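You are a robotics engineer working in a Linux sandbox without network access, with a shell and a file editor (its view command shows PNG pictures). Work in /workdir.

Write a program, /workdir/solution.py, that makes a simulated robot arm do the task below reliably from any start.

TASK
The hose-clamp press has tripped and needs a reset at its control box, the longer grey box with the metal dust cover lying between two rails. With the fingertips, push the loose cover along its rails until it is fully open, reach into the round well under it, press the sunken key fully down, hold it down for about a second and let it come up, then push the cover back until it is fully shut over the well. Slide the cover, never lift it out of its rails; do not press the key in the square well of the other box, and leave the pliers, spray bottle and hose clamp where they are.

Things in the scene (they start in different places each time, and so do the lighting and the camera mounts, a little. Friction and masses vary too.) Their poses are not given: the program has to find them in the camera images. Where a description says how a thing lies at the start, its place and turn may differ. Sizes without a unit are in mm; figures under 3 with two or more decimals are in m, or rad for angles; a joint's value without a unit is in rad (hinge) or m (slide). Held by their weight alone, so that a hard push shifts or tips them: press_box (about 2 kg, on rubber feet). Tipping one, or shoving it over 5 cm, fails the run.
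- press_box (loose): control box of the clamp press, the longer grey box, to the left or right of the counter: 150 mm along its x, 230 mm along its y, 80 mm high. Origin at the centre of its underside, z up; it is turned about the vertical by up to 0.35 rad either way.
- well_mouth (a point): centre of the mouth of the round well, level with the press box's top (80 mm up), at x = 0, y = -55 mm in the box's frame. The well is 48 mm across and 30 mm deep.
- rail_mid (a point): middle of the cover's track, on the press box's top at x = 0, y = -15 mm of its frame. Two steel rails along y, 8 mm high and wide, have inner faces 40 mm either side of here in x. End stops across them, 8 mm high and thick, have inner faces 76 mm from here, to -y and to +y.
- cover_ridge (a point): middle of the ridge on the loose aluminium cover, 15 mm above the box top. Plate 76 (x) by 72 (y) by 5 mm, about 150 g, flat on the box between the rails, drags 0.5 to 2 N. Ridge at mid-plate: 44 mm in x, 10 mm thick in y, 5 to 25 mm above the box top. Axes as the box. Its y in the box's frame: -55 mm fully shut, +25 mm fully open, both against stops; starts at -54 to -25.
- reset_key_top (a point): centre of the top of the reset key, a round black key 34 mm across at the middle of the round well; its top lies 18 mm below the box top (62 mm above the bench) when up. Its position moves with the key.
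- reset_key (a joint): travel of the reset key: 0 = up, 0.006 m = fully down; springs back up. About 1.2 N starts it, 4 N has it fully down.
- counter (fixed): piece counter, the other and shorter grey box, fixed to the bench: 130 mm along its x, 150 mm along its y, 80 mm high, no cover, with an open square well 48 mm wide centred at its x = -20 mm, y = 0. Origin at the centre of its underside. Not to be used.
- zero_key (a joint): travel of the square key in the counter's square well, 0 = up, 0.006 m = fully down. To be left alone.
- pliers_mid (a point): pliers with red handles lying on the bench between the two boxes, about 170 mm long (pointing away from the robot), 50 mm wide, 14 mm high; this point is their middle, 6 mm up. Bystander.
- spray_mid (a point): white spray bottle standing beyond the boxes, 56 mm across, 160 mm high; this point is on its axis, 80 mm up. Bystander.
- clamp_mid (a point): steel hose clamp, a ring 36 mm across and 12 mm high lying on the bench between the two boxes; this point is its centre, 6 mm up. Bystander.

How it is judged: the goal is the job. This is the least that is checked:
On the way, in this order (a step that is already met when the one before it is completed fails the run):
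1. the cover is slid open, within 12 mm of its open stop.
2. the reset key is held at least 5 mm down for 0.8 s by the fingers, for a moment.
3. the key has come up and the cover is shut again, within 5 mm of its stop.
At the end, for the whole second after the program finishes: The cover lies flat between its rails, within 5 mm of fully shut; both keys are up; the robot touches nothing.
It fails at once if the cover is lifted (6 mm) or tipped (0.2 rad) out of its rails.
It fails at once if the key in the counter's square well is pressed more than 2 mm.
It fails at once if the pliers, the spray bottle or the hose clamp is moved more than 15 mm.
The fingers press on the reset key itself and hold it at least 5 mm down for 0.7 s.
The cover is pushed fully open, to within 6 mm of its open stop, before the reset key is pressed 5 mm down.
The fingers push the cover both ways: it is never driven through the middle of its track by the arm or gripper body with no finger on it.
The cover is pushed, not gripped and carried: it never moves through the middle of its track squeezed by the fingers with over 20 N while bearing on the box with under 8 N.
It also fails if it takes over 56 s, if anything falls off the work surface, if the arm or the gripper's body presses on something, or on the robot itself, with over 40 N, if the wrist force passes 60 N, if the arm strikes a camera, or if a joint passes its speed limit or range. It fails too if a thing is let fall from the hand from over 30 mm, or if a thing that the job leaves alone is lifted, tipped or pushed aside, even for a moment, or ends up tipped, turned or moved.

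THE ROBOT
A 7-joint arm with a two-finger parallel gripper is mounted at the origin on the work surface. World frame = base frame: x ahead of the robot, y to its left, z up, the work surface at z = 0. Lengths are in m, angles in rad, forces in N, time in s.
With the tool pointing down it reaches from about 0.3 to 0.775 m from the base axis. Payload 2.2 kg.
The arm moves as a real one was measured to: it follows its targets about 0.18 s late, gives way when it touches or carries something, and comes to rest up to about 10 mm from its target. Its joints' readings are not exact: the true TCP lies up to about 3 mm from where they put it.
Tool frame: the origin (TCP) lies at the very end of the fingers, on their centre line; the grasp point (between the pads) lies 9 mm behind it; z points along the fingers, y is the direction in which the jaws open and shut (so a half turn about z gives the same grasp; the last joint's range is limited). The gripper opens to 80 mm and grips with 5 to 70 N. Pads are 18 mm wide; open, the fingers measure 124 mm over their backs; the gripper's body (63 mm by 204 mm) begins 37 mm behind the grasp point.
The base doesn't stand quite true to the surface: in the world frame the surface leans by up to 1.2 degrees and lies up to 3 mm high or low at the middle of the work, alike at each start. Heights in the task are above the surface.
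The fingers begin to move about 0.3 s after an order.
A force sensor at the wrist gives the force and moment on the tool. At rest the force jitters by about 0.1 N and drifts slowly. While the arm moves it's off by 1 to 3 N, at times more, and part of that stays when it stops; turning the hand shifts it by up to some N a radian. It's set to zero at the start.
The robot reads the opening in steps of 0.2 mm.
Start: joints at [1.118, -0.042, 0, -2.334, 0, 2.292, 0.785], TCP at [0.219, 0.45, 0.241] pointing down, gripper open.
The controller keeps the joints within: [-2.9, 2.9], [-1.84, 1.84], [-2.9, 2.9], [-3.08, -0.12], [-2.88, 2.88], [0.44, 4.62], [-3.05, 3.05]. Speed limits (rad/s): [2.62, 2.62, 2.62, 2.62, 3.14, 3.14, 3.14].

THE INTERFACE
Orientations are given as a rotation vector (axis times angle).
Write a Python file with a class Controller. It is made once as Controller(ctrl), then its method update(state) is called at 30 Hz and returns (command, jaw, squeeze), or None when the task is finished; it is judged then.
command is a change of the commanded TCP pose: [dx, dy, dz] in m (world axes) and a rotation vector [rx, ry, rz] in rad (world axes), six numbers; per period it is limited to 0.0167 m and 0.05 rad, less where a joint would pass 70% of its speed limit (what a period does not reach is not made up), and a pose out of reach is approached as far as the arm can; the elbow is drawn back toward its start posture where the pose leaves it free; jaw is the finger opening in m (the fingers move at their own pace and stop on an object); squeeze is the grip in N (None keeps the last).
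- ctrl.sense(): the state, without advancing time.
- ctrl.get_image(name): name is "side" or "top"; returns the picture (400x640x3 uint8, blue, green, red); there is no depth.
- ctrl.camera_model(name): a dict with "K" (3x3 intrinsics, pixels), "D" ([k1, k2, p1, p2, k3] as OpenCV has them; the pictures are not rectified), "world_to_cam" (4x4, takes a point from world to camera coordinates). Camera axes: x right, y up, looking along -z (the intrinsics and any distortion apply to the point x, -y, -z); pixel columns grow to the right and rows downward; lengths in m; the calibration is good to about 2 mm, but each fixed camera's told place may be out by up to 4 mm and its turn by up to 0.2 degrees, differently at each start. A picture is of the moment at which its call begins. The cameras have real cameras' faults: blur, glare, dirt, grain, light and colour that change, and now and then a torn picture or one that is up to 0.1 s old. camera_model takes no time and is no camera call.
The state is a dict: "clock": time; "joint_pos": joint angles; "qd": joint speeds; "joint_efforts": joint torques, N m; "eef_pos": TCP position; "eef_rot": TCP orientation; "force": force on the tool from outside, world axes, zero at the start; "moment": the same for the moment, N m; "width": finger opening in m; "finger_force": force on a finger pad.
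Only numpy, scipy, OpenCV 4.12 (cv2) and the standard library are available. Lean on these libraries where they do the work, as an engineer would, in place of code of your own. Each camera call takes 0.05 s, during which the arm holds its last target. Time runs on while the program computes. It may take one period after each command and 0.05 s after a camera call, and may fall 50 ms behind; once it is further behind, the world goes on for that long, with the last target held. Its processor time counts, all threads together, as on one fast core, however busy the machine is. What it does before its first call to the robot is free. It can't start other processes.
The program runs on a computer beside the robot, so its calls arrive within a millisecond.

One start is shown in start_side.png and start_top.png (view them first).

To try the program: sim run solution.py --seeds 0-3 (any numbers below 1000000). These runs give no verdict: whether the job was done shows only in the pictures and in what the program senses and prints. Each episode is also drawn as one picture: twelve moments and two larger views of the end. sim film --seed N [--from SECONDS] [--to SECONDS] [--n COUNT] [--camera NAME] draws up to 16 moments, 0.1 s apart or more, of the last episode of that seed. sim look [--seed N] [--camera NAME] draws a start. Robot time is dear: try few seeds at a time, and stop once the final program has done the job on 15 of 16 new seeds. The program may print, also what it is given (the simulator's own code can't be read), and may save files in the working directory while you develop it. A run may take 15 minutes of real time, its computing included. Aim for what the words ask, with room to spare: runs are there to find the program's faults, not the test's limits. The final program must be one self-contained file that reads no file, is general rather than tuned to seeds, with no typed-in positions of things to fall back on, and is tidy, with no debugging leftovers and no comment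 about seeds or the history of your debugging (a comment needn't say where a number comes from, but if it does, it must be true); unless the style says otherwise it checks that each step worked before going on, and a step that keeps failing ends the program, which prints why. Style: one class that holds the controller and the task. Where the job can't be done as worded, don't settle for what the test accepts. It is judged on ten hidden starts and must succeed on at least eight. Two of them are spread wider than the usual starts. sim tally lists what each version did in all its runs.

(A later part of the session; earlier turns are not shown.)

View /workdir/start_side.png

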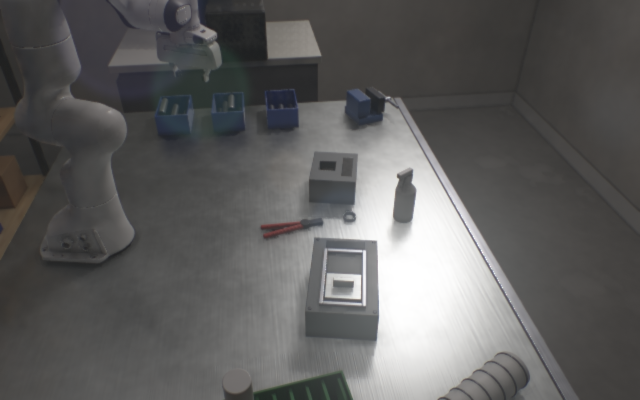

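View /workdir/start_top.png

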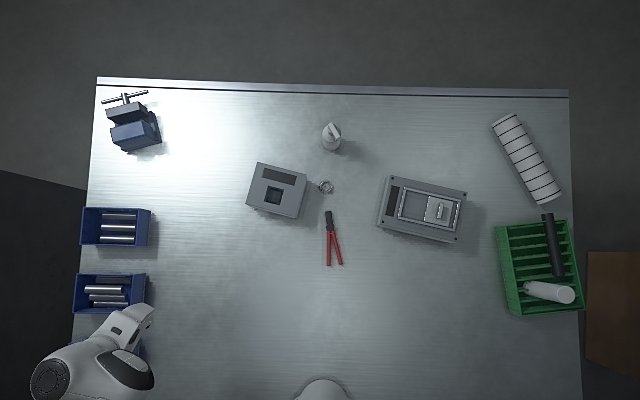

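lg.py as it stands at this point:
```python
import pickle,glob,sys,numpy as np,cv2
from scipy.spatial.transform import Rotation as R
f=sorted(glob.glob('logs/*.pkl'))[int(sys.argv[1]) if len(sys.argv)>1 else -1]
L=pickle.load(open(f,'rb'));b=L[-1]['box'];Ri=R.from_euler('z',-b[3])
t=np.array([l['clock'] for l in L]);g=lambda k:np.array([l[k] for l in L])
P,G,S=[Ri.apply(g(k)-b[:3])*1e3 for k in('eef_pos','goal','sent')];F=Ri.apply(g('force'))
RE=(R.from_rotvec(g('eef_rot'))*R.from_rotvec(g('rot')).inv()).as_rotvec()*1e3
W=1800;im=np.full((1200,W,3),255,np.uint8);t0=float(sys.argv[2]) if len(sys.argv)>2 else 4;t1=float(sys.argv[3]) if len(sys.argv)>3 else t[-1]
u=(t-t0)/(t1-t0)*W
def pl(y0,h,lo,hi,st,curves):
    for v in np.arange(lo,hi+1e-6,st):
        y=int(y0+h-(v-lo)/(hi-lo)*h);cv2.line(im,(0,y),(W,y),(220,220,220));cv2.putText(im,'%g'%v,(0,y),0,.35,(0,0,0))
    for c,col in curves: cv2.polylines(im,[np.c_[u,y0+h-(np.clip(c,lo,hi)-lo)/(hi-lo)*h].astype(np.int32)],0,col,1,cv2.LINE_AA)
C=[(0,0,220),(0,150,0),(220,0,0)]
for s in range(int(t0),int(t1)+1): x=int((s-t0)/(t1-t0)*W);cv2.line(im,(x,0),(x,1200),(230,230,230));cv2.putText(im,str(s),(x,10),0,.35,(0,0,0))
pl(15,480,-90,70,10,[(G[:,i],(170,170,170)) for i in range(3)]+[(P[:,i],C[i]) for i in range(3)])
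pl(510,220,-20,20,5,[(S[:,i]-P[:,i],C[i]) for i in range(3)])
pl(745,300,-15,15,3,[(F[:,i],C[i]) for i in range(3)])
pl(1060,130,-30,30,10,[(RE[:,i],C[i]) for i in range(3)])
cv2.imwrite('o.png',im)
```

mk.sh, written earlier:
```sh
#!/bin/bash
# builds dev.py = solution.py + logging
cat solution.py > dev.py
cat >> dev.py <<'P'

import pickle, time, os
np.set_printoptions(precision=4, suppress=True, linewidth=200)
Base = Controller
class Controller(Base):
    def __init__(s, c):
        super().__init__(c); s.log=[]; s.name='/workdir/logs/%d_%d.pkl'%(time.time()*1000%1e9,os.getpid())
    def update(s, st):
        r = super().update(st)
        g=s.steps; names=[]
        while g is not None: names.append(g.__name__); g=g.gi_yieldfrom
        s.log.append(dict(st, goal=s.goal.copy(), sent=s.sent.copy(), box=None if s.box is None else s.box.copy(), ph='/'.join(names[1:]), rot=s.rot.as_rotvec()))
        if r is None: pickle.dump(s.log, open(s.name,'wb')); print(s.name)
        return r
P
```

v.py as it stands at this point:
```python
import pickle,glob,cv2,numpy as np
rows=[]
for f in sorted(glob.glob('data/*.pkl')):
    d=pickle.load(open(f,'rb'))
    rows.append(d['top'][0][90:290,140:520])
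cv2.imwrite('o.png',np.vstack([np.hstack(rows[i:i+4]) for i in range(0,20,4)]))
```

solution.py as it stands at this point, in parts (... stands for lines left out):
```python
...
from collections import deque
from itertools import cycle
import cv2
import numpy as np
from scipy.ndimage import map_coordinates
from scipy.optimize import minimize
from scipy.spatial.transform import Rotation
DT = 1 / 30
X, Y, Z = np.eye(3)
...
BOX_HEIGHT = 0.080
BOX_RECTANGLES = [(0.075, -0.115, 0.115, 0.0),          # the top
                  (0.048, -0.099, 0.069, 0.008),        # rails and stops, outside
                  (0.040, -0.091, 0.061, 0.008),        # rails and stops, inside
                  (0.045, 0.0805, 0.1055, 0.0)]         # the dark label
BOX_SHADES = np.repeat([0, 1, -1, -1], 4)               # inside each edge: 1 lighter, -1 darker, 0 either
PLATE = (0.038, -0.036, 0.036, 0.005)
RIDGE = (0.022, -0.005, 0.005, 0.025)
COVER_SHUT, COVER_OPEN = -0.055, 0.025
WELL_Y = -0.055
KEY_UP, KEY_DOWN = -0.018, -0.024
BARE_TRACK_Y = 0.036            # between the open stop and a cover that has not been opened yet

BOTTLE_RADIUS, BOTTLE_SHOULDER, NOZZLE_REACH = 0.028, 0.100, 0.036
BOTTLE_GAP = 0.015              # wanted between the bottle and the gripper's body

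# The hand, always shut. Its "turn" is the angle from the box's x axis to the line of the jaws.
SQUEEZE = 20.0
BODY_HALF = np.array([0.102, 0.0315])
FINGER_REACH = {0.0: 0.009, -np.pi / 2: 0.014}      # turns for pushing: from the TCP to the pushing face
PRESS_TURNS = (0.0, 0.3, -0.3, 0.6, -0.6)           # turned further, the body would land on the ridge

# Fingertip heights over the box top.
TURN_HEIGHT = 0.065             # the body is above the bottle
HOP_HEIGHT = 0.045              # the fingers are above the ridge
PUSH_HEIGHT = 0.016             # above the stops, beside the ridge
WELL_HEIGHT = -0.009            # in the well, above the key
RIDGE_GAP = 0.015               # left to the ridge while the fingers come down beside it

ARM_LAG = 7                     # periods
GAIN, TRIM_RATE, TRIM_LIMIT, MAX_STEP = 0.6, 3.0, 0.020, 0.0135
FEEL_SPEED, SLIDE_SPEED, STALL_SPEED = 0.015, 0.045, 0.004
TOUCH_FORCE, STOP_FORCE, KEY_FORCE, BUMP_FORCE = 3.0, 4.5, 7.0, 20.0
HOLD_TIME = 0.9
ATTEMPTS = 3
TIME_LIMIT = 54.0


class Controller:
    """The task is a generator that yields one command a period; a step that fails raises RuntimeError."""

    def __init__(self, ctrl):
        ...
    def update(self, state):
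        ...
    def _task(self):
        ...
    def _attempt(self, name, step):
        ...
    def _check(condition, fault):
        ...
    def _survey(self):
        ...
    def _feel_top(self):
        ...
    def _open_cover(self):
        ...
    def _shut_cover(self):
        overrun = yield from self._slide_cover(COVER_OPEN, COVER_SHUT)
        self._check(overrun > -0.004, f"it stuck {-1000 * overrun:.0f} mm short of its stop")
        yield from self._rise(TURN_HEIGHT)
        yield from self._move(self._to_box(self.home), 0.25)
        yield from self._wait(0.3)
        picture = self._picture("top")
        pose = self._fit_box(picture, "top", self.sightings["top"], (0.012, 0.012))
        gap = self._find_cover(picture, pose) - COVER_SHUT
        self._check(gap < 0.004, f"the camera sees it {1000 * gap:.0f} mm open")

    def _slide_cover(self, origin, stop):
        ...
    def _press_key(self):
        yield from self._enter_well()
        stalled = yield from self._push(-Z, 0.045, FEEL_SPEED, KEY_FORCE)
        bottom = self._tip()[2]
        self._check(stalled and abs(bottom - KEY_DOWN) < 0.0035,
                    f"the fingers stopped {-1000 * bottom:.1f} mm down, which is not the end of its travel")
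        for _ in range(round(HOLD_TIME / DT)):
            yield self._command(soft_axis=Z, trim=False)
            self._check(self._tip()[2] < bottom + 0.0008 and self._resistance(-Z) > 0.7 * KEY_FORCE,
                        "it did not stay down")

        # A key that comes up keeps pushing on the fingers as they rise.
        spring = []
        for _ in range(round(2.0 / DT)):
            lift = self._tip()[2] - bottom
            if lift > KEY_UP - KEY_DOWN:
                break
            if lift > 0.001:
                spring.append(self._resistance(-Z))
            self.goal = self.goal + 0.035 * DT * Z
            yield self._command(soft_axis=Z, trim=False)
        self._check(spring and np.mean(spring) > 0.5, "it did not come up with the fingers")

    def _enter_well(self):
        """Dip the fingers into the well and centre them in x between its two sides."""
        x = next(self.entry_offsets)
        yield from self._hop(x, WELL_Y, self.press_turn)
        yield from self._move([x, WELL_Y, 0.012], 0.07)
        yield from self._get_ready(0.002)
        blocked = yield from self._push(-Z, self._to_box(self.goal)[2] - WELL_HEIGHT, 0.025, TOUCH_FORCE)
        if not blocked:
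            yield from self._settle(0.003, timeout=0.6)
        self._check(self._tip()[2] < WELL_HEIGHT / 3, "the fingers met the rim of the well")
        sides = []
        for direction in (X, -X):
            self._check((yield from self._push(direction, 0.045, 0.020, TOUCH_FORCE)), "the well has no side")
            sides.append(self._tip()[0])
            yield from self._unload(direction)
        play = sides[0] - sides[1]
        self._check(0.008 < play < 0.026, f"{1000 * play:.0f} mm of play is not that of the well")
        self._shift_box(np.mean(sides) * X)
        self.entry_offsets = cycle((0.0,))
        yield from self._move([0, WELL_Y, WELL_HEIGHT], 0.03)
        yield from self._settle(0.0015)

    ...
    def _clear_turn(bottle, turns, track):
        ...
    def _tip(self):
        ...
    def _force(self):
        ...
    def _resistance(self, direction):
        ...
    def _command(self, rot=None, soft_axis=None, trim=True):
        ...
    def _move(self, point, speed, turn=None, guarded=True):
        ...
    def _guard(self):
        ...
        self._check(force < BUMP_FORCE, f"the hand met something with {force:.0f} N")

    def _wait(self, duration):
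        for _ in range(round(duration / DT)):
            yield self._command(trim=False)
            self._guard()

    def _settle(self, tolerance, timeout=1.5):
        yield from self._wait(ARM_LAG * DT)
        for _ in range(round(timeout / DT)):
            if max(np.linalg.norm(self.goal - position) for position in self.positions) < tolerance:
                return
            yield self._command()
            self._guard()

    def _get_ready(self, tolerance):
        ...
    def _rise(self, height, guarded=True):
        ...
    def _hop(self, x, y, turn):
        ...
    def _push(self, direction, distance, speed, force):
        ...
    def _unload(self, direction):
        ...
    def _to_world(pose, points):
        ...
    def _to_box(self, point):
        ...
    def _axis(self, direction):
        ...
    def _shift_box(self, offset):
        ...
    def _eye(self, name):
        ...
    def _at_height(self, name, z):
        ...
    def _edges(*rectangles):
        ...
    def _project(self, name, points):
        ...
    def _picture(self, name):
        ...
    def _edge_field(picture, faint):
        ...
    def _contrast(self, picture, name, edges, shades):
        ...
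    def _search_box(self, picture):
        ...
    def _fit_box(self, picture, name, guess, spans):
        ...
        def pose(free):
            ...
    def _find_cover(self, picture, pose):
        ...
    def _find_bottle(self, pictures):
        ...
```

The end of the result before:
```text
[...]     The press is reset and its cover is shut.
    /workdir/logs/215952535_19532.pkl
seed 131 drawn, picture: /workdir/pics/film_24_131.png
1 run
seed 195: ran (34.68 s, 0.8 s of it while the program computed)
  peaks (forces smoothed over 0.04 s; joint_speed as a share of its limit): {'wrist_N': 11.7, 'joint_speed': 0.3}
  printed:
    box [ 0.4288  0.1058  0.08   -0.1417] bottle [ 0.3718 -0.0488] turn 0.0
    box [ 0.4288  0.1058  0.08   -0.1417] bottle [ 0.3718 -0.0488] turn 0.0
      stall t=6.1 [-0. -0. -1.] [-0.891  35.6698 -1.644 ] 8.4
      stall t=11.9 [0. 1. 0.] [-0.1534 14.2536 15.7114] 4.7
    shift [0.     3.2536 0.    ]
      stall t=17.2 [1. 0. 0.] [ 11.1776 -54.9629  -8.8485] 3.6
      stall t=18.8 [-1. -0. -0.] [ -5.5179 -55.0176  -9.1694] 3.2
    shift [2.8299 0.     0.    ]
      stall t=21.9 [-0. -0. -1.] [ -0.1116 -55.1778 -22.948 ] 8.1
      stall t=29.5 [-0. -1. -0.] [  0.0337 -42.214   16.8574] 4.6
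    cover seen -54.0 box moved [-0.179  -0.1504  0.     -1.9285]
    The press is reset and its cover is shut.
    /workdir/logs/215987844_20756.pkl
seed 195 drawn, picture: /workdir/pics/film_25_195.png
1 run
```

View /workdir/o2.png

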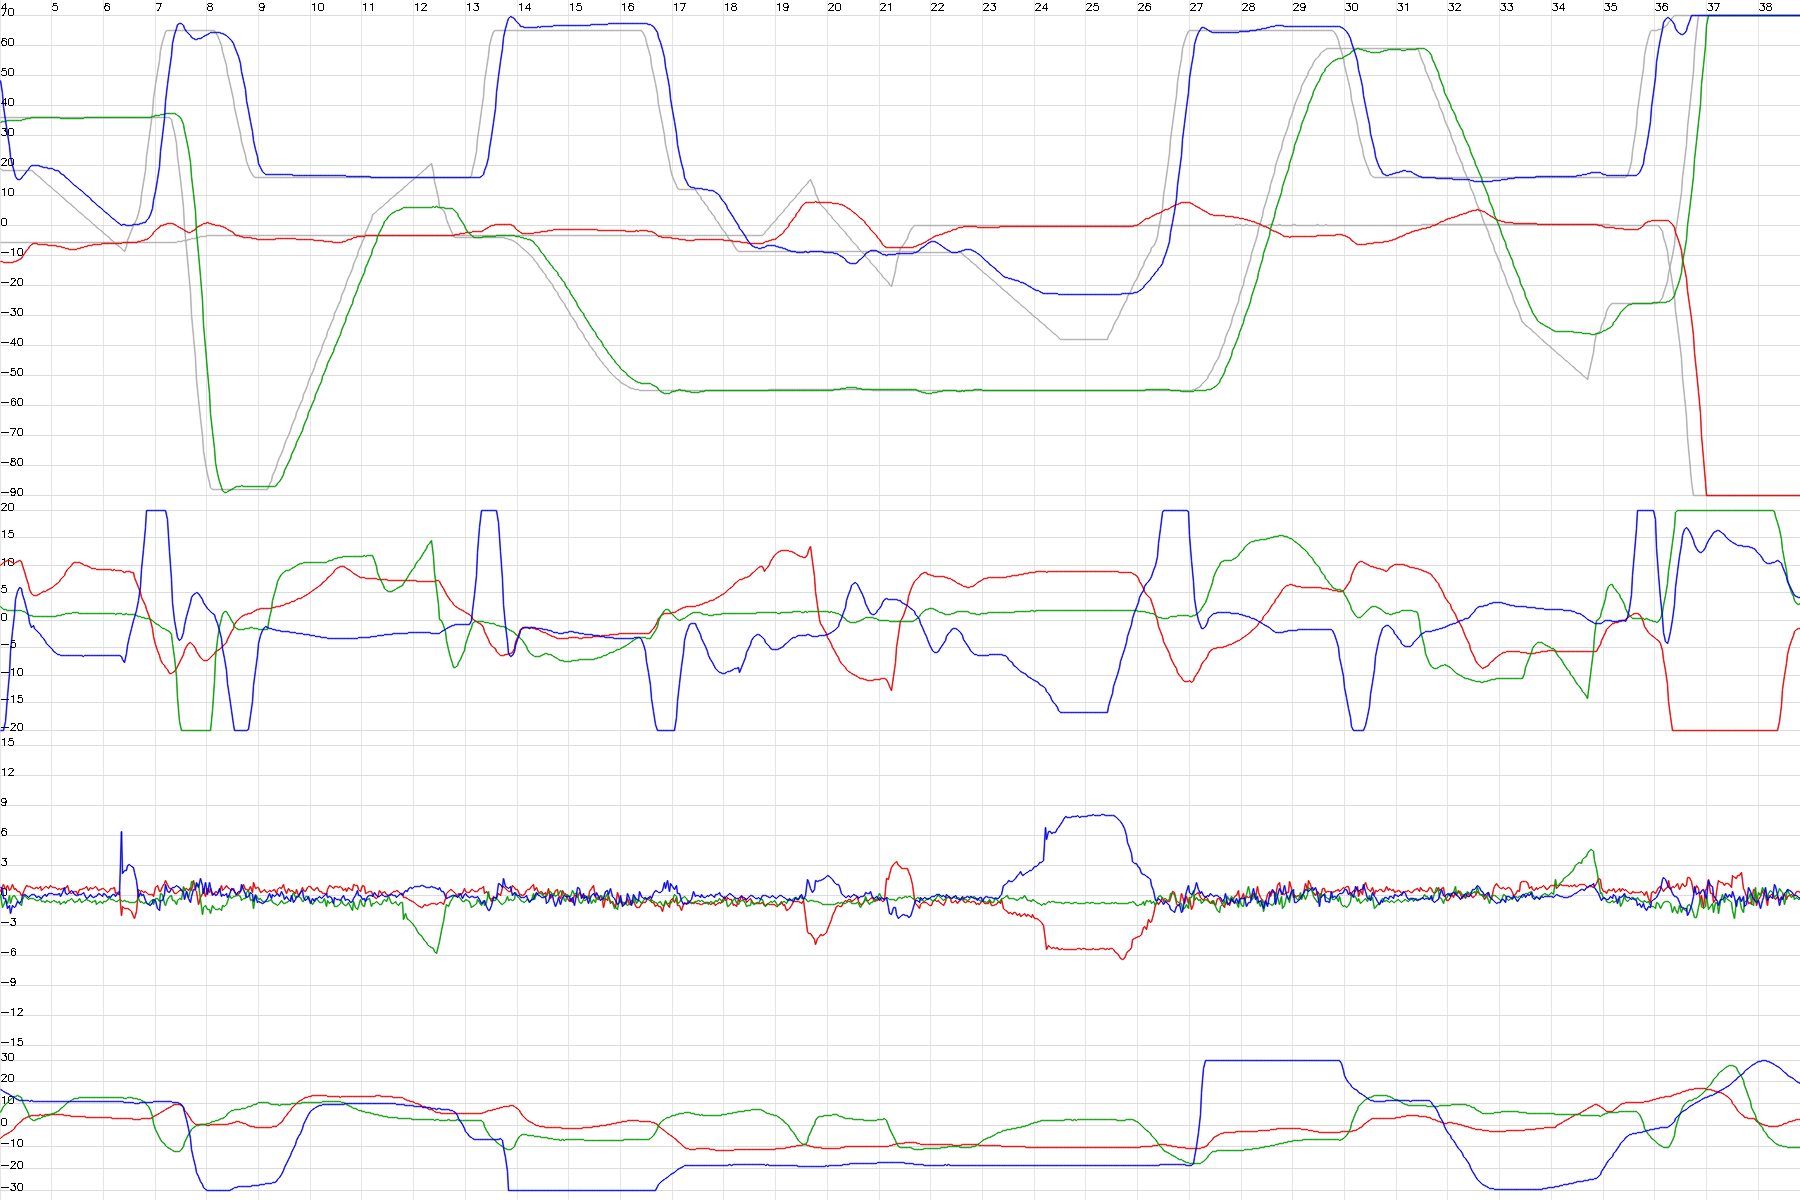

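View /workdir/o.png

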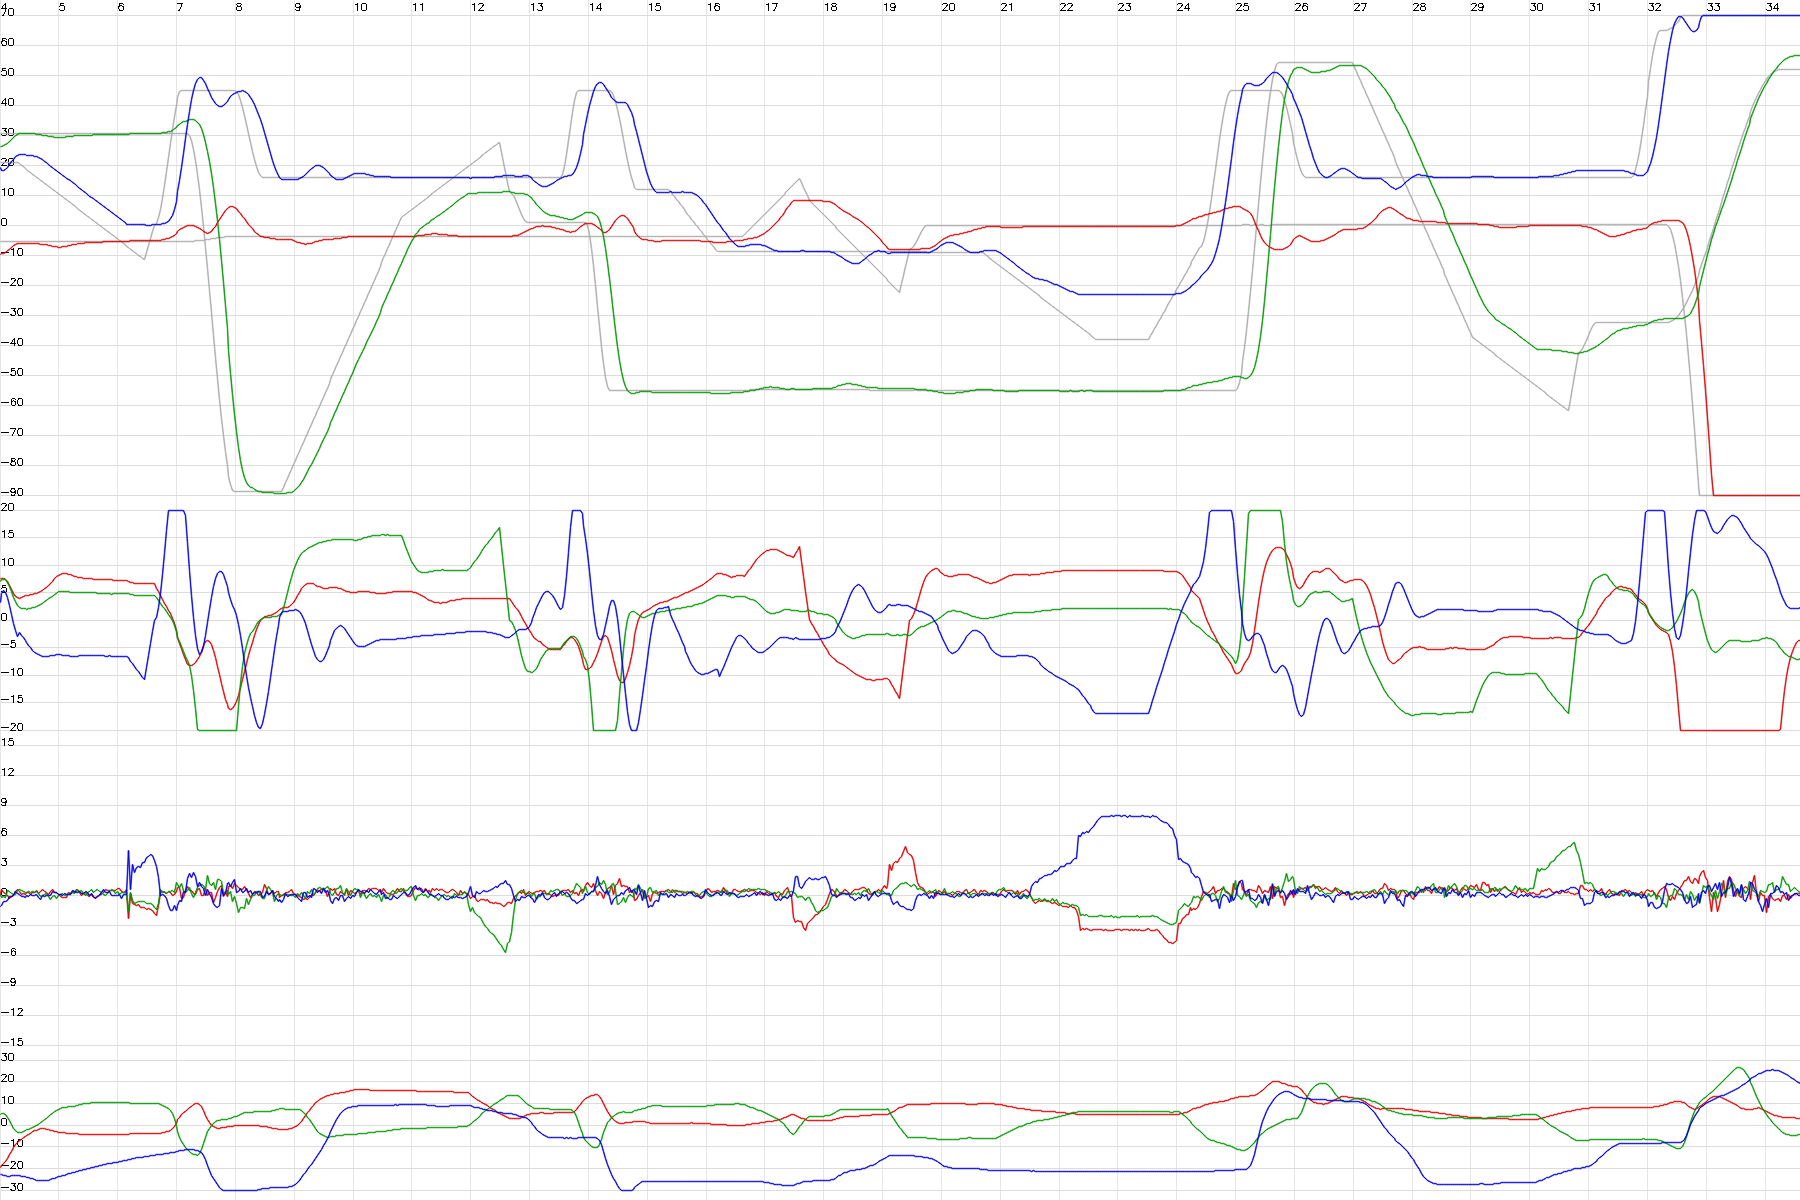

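```bash
cd /workdir; python3 - <<'E'
s=open('solution.py').read()
def rep(a,b):
    global s
    assert s.count(a)==1,a
    s=s.replace(a,b)
rep("HOLD_TIME = 0.9\n","HOLD_TIME = 0.6                 # the arm's lag keeps the key down for at least half a second more\n")
rep("{0.0: 0.009, -np.pi / 2: 0.014}      #","{0.0: 0.0085, -np.pi / 2: 0.014}     #")
rep('''            yield self._command(soft_axis=Z, trim=False)
            self._check(self._tip()[2] < bottom + 0.0008 and self._resistance(-Z) > 0.7 * KEY_FORCE,
                        "it did not stay down")
''','''            if self._resistance(-Z) < KEY_FORCE:
                self.goal = self.goal - FEEL_SPEED * DT * Z
            yield self._command(soft_axis=Z, trim=False)
            self._check(self._tip()[2] < bottom + 0.0008, "it did not stay down")
''')
open('solution.py','w').write(s)
E
./mk.sh; cp dev.py inj.py; cat >> inj.py <<'E'
B2=Controller
class Controller(B2):
    def _feel_top(s):
        yield from super()._feel_top(); s._shift_box(0.012*X)
E
sim run inj.py --seeds 3; python3 lg.py; cp o.png o2.png
cp dev.py inj2.py; cat >> inj2.py <<'E'
B2=Controller
class Controller(B2):
    def _feel_top(s):
        yield from super()._feel_top(); s._shift_box(-0.008*X)
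E
sim run inj2.py --seeds 185; python3 lg.py
```

View /workdir/o2.png

```text
seed 3: ran (45.01 s, 0.82 s of it while the program computed)
  peaks (forces smoothed over 0.04 s; joint_speed as a share of its limit): {'wrist_N': 8.96, 'joint_speed': 0.35}
  printed:
    box [ 0.5893 -0.2446  0.08    0.0592] bottle [0.2351 0.2361] turn 0.0
    box [ 0.5893 -0.2446  0.08    0.0592] bottle [0.2351 0.2361] turn 0.0
      stall t=7.4 [-0. -0. -1.] [-1.0325 36.3404  4.5651] 3.9
    shift [12.  0.  0.]
      stall t=14.1 [0. 1. 0.] [-0.1082 14.4552 17.3789] 4.6
    shift [0.     2.9552 0.    ]
      stall t=18.5 [-0. -0. -1.] [  0.1677 -54.3268   1.2342] 5.8
    Trouble pressing the reset key: the fingers met the rim of the well.
      stall t=21.8 [-0. -0. -1.] [  7.0085 -54.4869   1.5957] 4.2
    Trouble pressing the reset key: the fingers met the rim of the well.
      stall t=26.3 [1. 0. 0.] [ -2.0946 -56.8823  -8.806 ] 3.8
      stall t=28.1 [-1. -0. -0.] [-18.6818 -55.218   -9.5419] 3.2
    shift [-10.3882  -0.      -0.    ]
      stall t=31.3 [-0. -0. -1.] [ -0.2609 -54.3287 -22.6948] 7.1
      stall t=38.4 [-0. -1. -0.] [ -0.1023 -42.0315  16.0164] 4.6
    cover seen -54.5 box moved [ 0.0236 -0.0731  0.      2.0975]
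    The press is reset and its cover is shut.
    /workdir/logs/216052792_22013.pkl
seed 3 drawn, picture: /workdir/pics/film_26_3.png
1 run
seed 185: ran (43.33 s, 0.65 s of it while the program computed)
  peaks (forces smoothed over 0.04 s; joint_speed as a share of its limit): {'wrist_N': 17.73, 'joint_speed': 0.4}
  printed:
    box [ 0.6447  0.1402  0.08   -0.0801] bottle [ 0.1457 -0.124 ] turn -1.5707963267948966
    box [ 0.6447  0.1402  0.08   -0.0801] bottle [ 0.1457 -0.124 ] turn 0.0
      stall t=6.4 [-0. -0. -1.] [-0.0151 36.0107 -0.9028] 3.7
    shift [-8. -0. -0.]
      stall t=12.7 [0. 1. 0.] [ 0.0154 10.7243 16.0054] 4.5
    shift [0.     4.7243 0.    ]
    Trouble pressing the reset key: the fingers met the rim of the well.
      stall t=23.6 [1. 0. 0.] [ 19.9305 -54.8292  -9.3178] 3.2
      stall t=25.3 [-1. -0. -0.] [  3.1269 -54.8657  -9.3167] 3.2
    shift [11.5287  0.      0.    ]
      stall t=28.6 [-0. -0. -1.] [ -0.5599 -55.2534 -23.1397] 7.1
      stall t=37.8 [-0. -1. -0.] [ -0.3    -35.9442  16.5769] 4.6
    cover seen -53.5 box moved [-0.0551 -0.0253  0.      0.5319]
    The press is reset and its cover is shut.
    /workdir/logs/216092964_23246.pkl
seed 185 drawn, picture: /workdir/pics/film_27_185.png
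1 run
```

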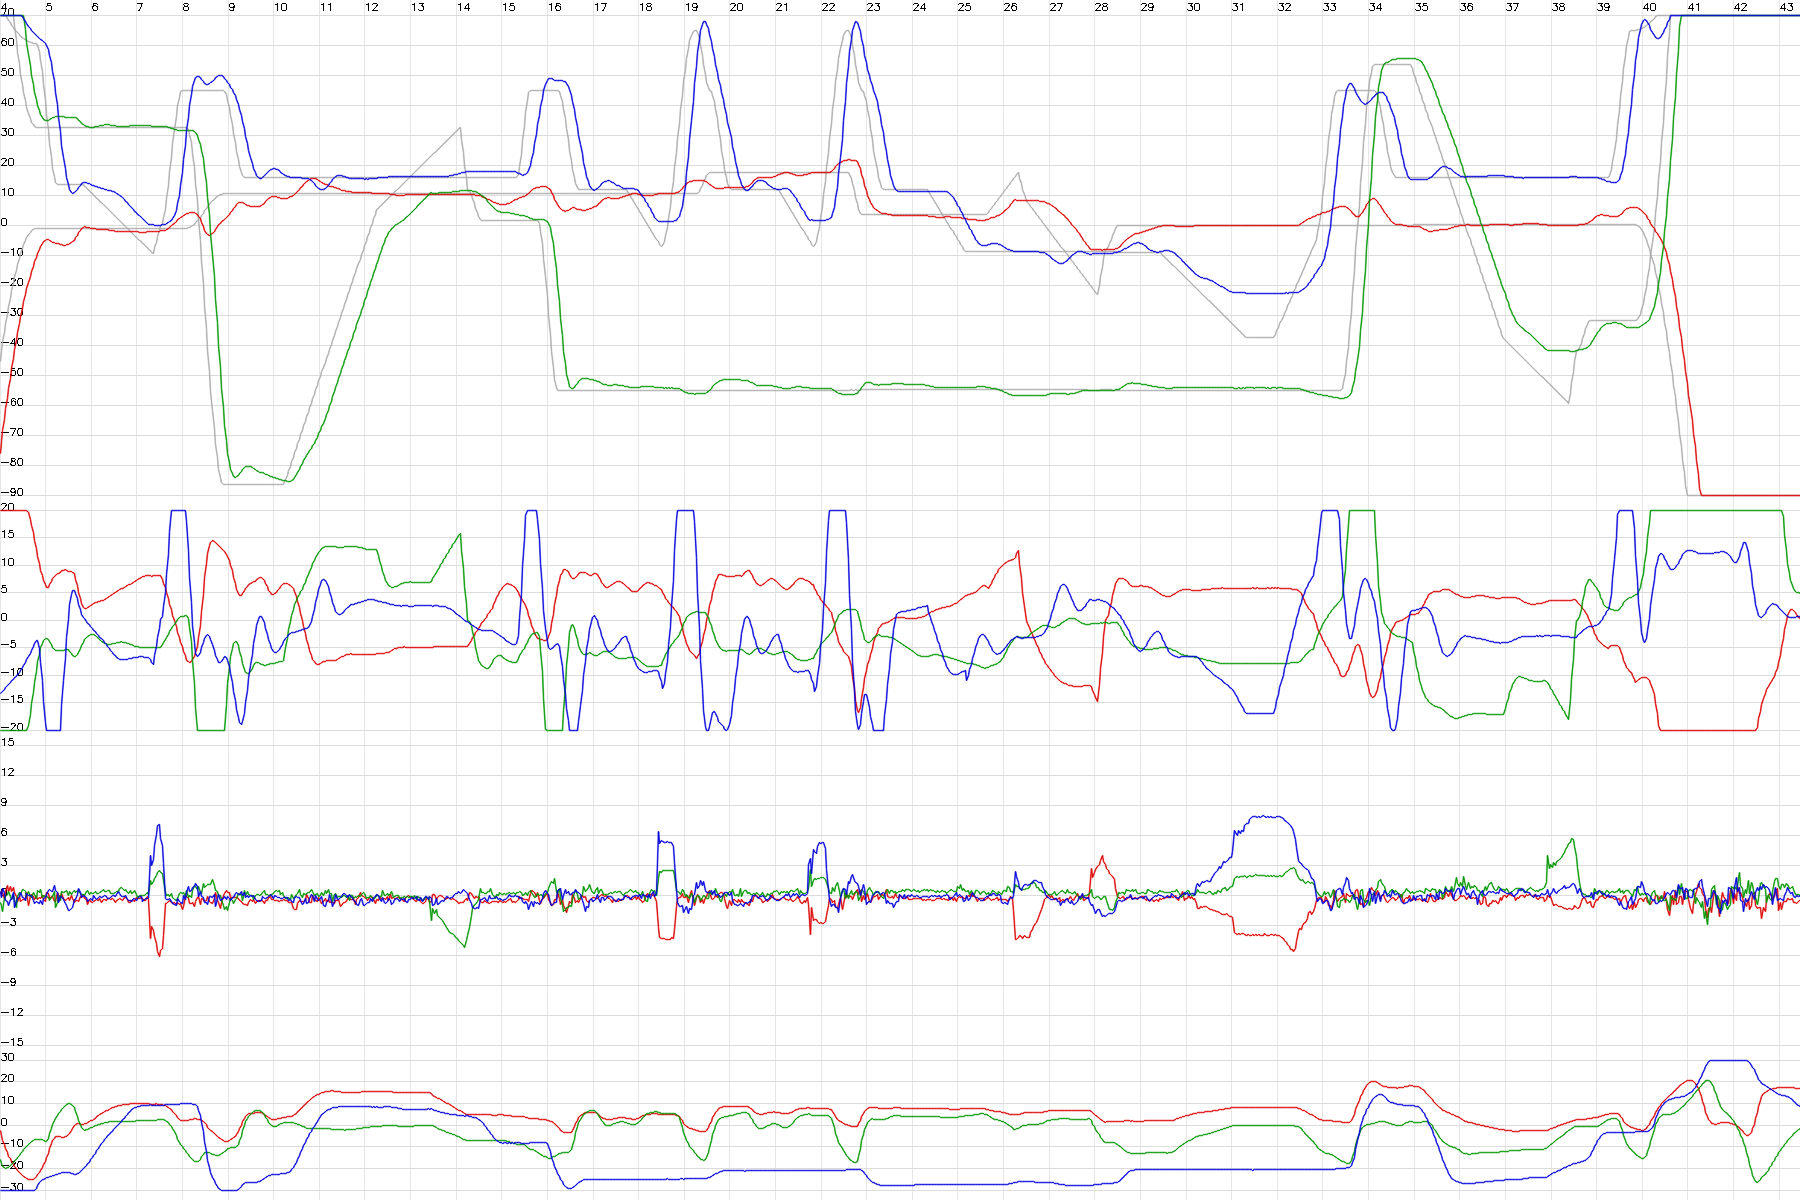

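```bash
cd /workdir; python3 - <<'E'
s=open('solution.py').read()
def rep(a,b):
    global s
    assert s.count(a)==1,a
    s=s.replace(a,b)
rep("yield from self._settle(0.003, timeout=0.6)","yield from self._wait(0.3)")
rep('''    def _settle(self, tolerance, timeout=1.5):
''','''    def _settle(self, tolerance):
''')
rep("round(timeout / DT)","round(SETTLE_TIME / DT)")
rep("ATTEMPTS = 3\n","SETTLE_TIME = 1.5\nATTEMPTS = 3\n")
rep("KEY_UP, KEY_DOWN","KEY_UP, KEY_DOWN")
rep("PLATE = (","# The cover, about its own middle.\nPLATE = (")
rep("COVER_SHUT, COVER_OPEN = -0.055, 0.025\n","# Places along y, and heights of the key's top.\nCOVER_SHUT, COVER_OPEN = -0.055, 0.025\n")
open('solution.py','w').write(s)
E
sed -n 1,60p solution.py; awk 'length>120' solution.py
cat > blank.py <<'E'
import pickle,glob,numpy as np
from solution import *
d=pickle.load(open(sorted(glob.glob('data/*.pkl'))[0],'rb'))
im=d['top'][0].copy();im[200:290,305:415]=im[195,400]
class C:
    def sense(s): return d['st']
    def camera_model(s,n): return d[n+'_m']
    def get_image(s,n): return im if n=='top' else d[n][0]
c=Controller(C())
for i in range(10):
    if c.update(d['st']) is None: break
E
python3 blank.py; sim run solution.py --seeds 5000-5007
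```

```text
"""Reset the hose-clamp press: slide its cover open, hold the key down, slide the cover shut.

The cameras place the press box to a few millimetres and find the spray bottle, which the
gripper's body must clear. Touch gives the rest: the height of the box top, the cover's stops,
the sides of the well and the end of the key's travel.

"Box coordinates" have the box's axes and their origin at the centre of its top. Units: m, rad, N, s.
"""
from collections import deque
from itertools import cycle

import cv2
import numpy as np
from scipy.ndimage import map_coordinates
from scipy.optimize import minimize
from scipy.spatial.transform import Rotation

DT = 1 / 30
X, Y, Z = np.eye(3)

# The press box, in box coordinates. Rectangles are (half width in x, least y, greatest y, height).
BOX_HEIGHT = 0.080
BOX_RECTANGLES = [(0.075, -0.115, 0.115, 0.0),          # the top
                  (0.048, -0.099, 0.069, 0.008),        # rails and stops, outside
                  (0.040, -0.091, 0.061, 0.008),        # rails and stops, inside
                  (0.045, 0.0805, 0.1055, 0.0)]         # the dark label
BOX_SHADES = np.repeat([0, 1, -1, -1], 4)               # inside each edge: 1 lighter, -1 darker, 0 either
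# The cover, about its own middle.
PLATE = (0.038, -0.036, 0.036, 0.005)
RIDGE = (0.022, -0.005, 0.005, 0.025)
# Places along y, and heights of the key's top.
COVER_SHUT, COVER_OPEN = -0.055, 0.025
WELL_Y = -0.055
KEY_UP, KEY_DOWN = -0.018, -0.024
BARE_TRACK_Y = 0.036            # between the open stop and a cover that has not been opened yet

BOTTLE_RADIUS, BOTTLE_SHOULDER, NOZZLE_REACH = 0.028, 0.100, 0.036
BOTTLE_GAP = 0.015              # wanted between the bottle and the gripper's body

# The hand, always shut. Its "turn" is the angle from the box's x axis to the line of the jaws.
SQUEEZE = 20.0
BODY_HALF = np.array([0.102, 0.0315])
FINGER_REACH = {0.0: 0.0085, -np.pi / 2: 0.014}     # turns for pushing: from the TCP to the pushing face
PRESS_TURNS = (0.0, 0.3, -0.3, 0.6, -0.6)           # turned further, the body would land on the ridge

# Fingertip heights over the box top.
TURN_HEIGHT = 0.065             # the body is above the bottle
HOP_HEIGHT = 0.045              # the fingers are above the ridge
PUSH_HEIGHT = 0.016             # above the stops, beside the ridge
WELL_HEIGHT = -0.009            # in the well, above the key
RIDGE_GAP = 0.015               # left to the ridge while the fingers come down beside it

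ARM_LAG = 7                     # periods
GAIN, TRIM_RATE, TRIM_LIMIT, MAX_STEP = 0.6, 3.0, 0.020, 0.0135
FEEL_SPEED, SLIDE_SPEED, STALL_SPEED = 0.015, 0.045, 0.004
TOUCH_FORCE, STOP_FORCE, KEY_FORCE, BUMP_FORCE = 3.0, 4.5, 7.0, 20.0
HOLD_TIME = 0.6                 # the arm's lag keeps the key down for at least half a second more
SETTLE_TIME = 1.5
ATTEMPTS = 3
TIME_LIMIT = 54.0
Trouble finding the press box: nothing in the top picture matches it (best score 0.32).
Trouble finding the press box: nothing in the top picture matches it (best score 0.32).
Trouble finding the press box: nothing in the top picture matches it (best score 0.32).
Stopped: finding the press box failed 3 times.
seed 5000: ran (36.67 s, 0.58 s of it while the program computed)
  peaks (forces smoothed over 0.04 s; joint_speed as a share of its limit): {'wrist_N': 8.8, 'joint_speed': 0.31}
  printed:
    The press is reset and its cover is shut.
seed 5001: ran (37.77 s, 0.58 s of it while the program computed)
  peaks (forces smoothed over 0.04 s; joint_speed as a share of its limit): {'wrist_N': 8.73, 'joint_speed': 0.34}
  printed:
    The press is reset and its cover is shut.
seed 5002: ran (35.4 s, 0.45 s of it while the program computed)
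  peaks (forces smoothed over 0.04 s; joint_speed as a share of its limit): {'wrist_N': 8.79, 'joint_speed': 0.26}
  printed:
    The press is reset and its cover is shut.
seed 5003: ran (34.23 s, 0.55 s of it while the program computed)
  peaks (forces smoothed over 0.04 s; joint_speed as a share of its limit): {'wrist_N': 8.97, 'joint_speed': 0.29}
  printed:
    The press is reset and its cover is shut.
seed 5004: ran (37.38 s, 0.62 s of it while the program computed)
  peaks (forces smoothed over 0.04 s; joint_speed as a share of its limit): {'wrist_N': 8.96, 'joint_speed': 0.35}
  printed:
    The press is reset and its cover is shut.
seed 5005: ran (35.78 s, 0.63 s of it while the program computed)
  peaks (forces smoothed over 0.04 s; joint_speed as a share of its limit): {'wrist_N': 10.35, 'joint_speed': 0.34}
  printed:
    The press is reset and its cover is shut.
seed 5006: ran (34.68 s, 0.77 s of it while the program computed)
  peaks (forces smoothed over 0.04 s; joint_speed as a share of its limit): {'wrist_N': 8.15, 'joint_speed': 0.3}
  printed:
    The press is reset and its cover is shut.
seed 5007: ran (36.78 s, 0.59 s of it while the program computed)
  peaks (forces smoothed over 0.04 s; joint_speed as a share of its limit): {'wrist_N': 10.75, 'joint_speed': 0.35}
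  printed:
    The press is reset and its cover is shut.
seed 5000 drawn, picture: /workdir/pics/film_35_5000.png
seed 5001 drawn, picture: /workdir/pics/film_35_5001.png
seed 5002 drawn, picture: /workdir/pics/film_35_5002.png
seed 5003 drawn, picture: /workdir/pics/film_35_5003.png
seed 5004 drawn, picture: /workdir/pics/film_35_5004.png
seed 5005 drawn, picture: /workdir/pics/film_35_5005.png
seed 5006 drawn, picture: /workdir/pics/film_35_5006.png
seed 5007 drawn, picture: /workdir/pics/film_35_5007.png
8 run
```

```bash
cd /workdir; sim run solution.py --seeds 5008-5015 | grep -v drawn; for s in $(seq 5000 5015); do p=$(sim look --seed $s --camera top | awk '{print $2}'); mv $p looks/s$s.png; done; python3 - <<'E'
import cv2,glob,numpy as np
L=[]
for s in range(5000,5016):
    e=cv2.imread(glob.glob(f'pics/film_*_{s}.png')[0]);e=e[675:,:600];a=cv2.resize(cv2.imread(f'looks/s{s}.png'),(600,375))
    if s==5000:print(e.shape)
    e=e[(e.shape[0]-375)//2:][:375] if e.shape[0]!=375 else e
    L.append((a,e))
cv2.imwrite('o.png',np.hstack(L[0]))
E
sim tally
```

View /workdir/o.png

```text
seed 5008: ran (34.9 s, 0.95 s of it while the program computed)
  peaks (forces smoothed over 0.04 s; joint_speed as a share of its limit): {'wrist_N': 8.9, 'joint_speed': 0.35}
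  printed:
    The press is reset and its cover is shut.
seed 5009: ran (37.44 s, 0.62 s of it while the program computed)
  peaks (forces smoothed over 0.04 s; joint_speed as a share of its limit): {'wrist_N': 9.3, 'joint_speed': 0.34}
  printed:
    The press is reset and its cover is shut.
seed 5010: ran (37.45 s, 0.87 s of it while the program computed)
  peaks (forces smoothed over 0.04 s; joint_speed as a share of its limit): {'wrist_N': 9.04, 'joint_speed': 0.3}
  printed:
    The press is reset and its cover is shut.
seed 5011: ran (34.67 s, 0.92 s of it while the program computed)
  peaks (forces smoothed over 0.04 s; joint_speed as a share of its limit): {'wrist_N': 9.33, 'joint_speed': 0.28}
  printed:
    The press is reset and its cover is shut.
seed 5012: ran (34.76 s, 0.57 s of it while the program computed)
  peaks (forces smoothed over 0.04 s; joint_speed as a share of its limit): {'wrist_N': 9.1, 'joint_speed': 0.3}
  printed:
    The press is reset and its cover is shut.
seed 5013: ran (34.3 s, 0.62 s of it while the program computed)
  peaks (forces smoothed over 0.04 s; joint_speed as a share of its limit): {'wrist_N': 8.93, 'joint_speed': 0.27}
  printed:
    The press is reset and its cover is shut.
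seed 5014: ran (33.65 s, 0.57 s of it while the program computed)
  peaks (forces smoothed over 0.04 s; joint_speed as a share of its limit): {'wrist_N': 9.16, 'joint_speed': 0.35}
  printed:
    The press is reset and its cover is shut.
seed 5015: ran (38.01 s, 0.62 s of it while the program computed)
  peaks (forces smoothed over 0.04 s; joint_speed as a share of its limit): {'wrist_N': 8.93, 'joint_speed': 0.33}
  printed:
    The press is reset and its cover is shut.
8 run
(450, 600, 3)
version 1, grab.py: 2 runs, on seeds 0-1; peak wrist force 0 N, highest fall 0 mm, largest shift of a thing to be left alone 0 mm
version 2, grab.py: 18 runs, on seeds 2-19; peak wrist force 0 N, highest fall 0 mm, largest shift of a thing to be left alone 0 mm
version 3, dev.py: 1 runs, on seeds 0; peak wrist force 10 N, highest fall 0 mm, largest shift of a thing to be left alone 0 mm
version 4, dev.py: 1 runs, on seeds 1; peak wrist force 12 N, highest fall 0 mm, largest shift of a thing to be left alone 0 mm
version 5, dev.py: 3 runs, on seeds 131,195,197; peak wrist force 12 N, highest fall 0 mm, largest shift of a thing to be left alone 0 mm
version 6, inj.py: 1 runs, on seeds 3; peak wrist force 9 N, highest fall 0 mm, largest shift of a thing to be left alone 0 mm
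version 7, inj2.py: 1 runs, on seeds 185; peak wrist force 18 N, highest fall 0 mm, largest shift of a thing to be left alone 0 mm
version 8, solution.py as it stands: 16 runs, on seeds 5000-5015; peak wrist force 11 N, highest fall 0 mm, largest shift of a thing to be left alone 0 mm
```

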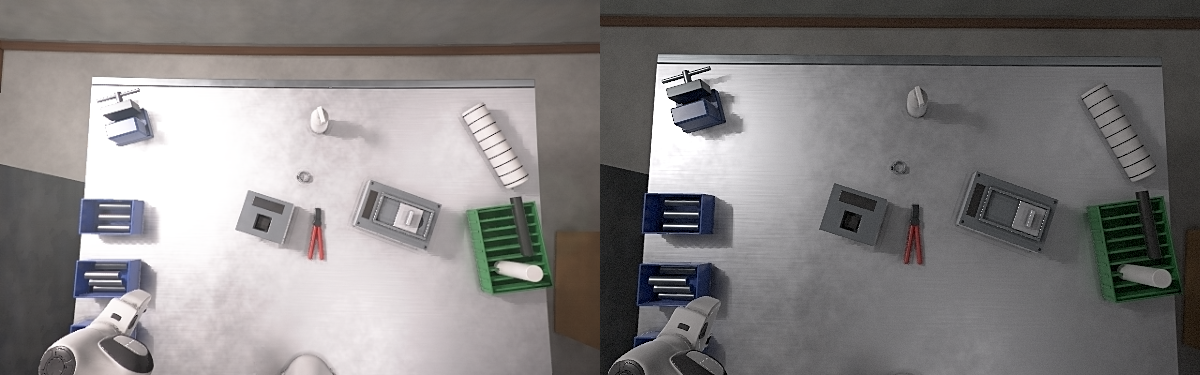

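```bash
cd /workdir; python3 - <<'E'
import cv2,glob,numpy as np
L=[]
for s in range(5000,5016):
    e=cv2.imread(glob.glob(f'pics/film_*_{s}.png')[0])[675:,:600][120:330,120:500]
    L.append(cv2.resize(cv2.normalize(e,None,0,255,cv2.NORM_MINMAX),None,fx=1.25,fy=1.25,interpolation=cv2.INTER_CUBIC))
cv2.imwrite('o.png',np.vstack([np.hstack(L[i:i+4]) for i in range(0,16,4)]))
E
grep -n "print\|open(" solution.py
```

View /workdir/o.png

```text
92:            print(f"Stopped: {fault}.")
105:        print("The press is reset and its cover is shut.")
113:                print(f"Trouble {name}: {fault}.")
```

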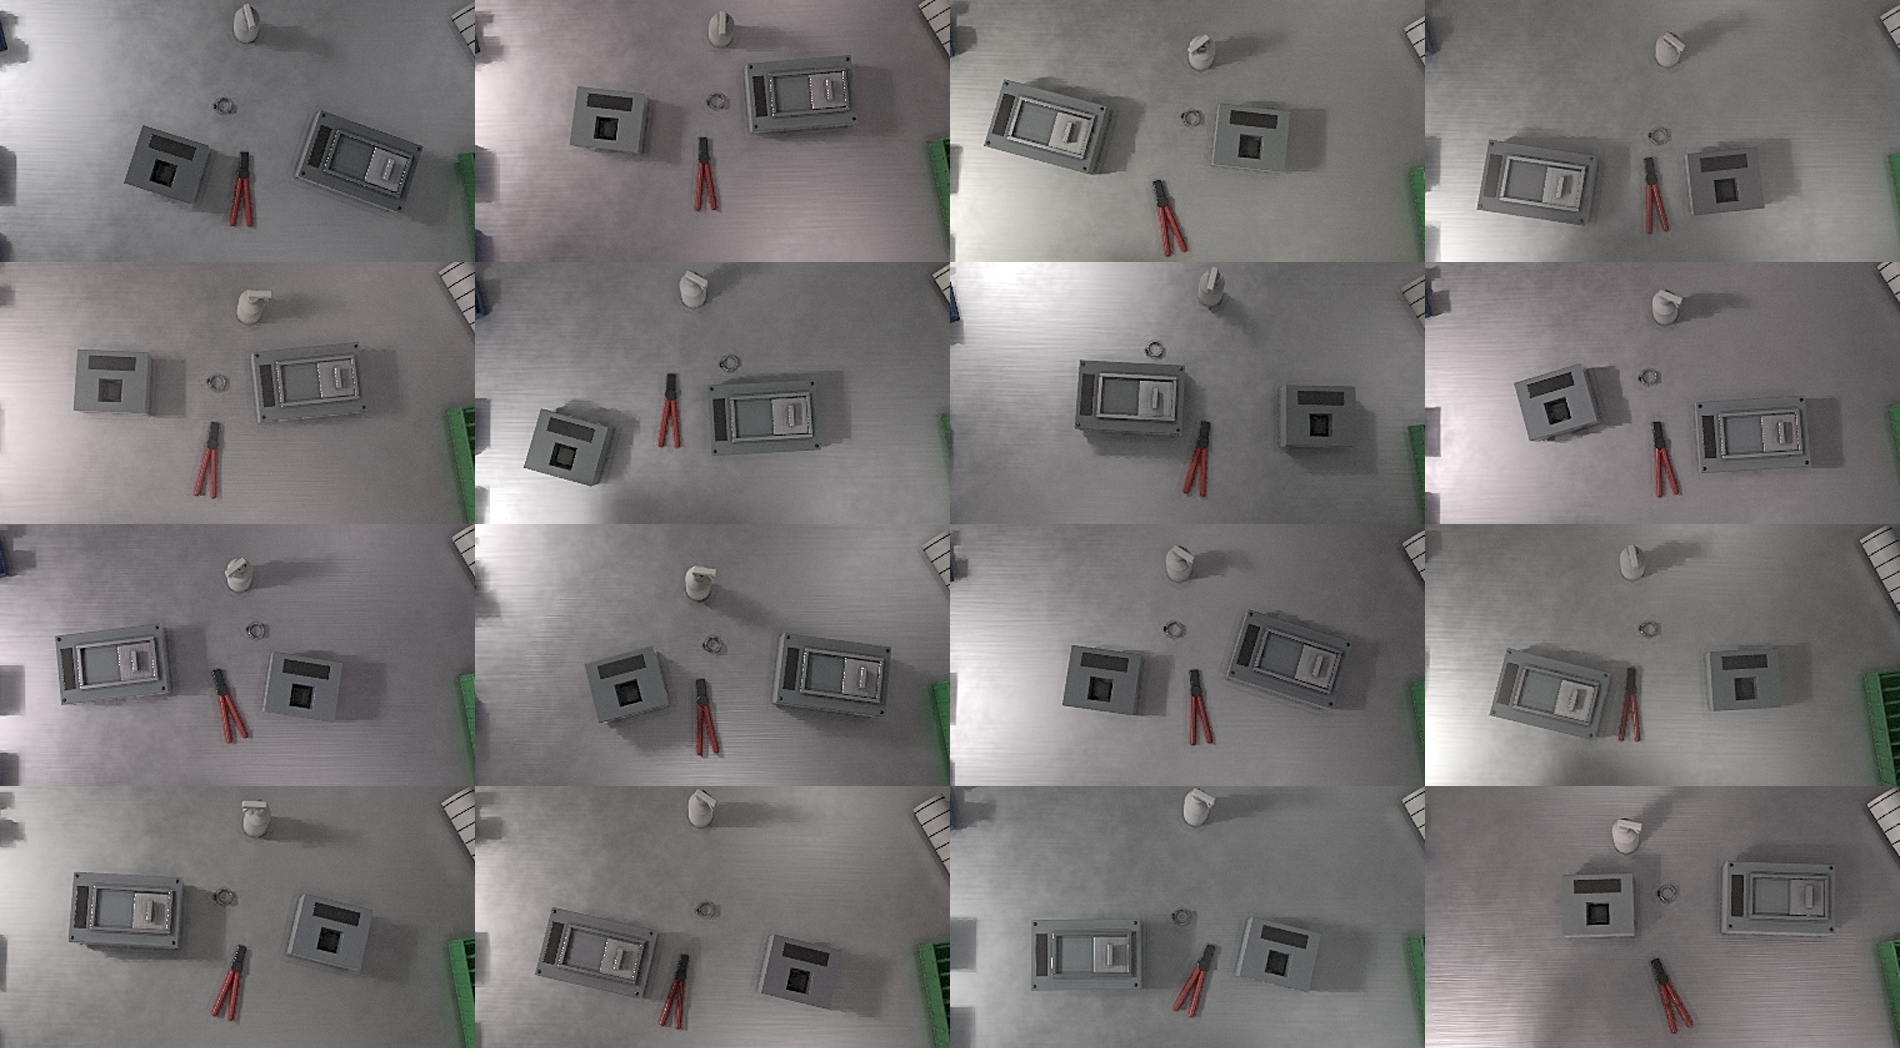

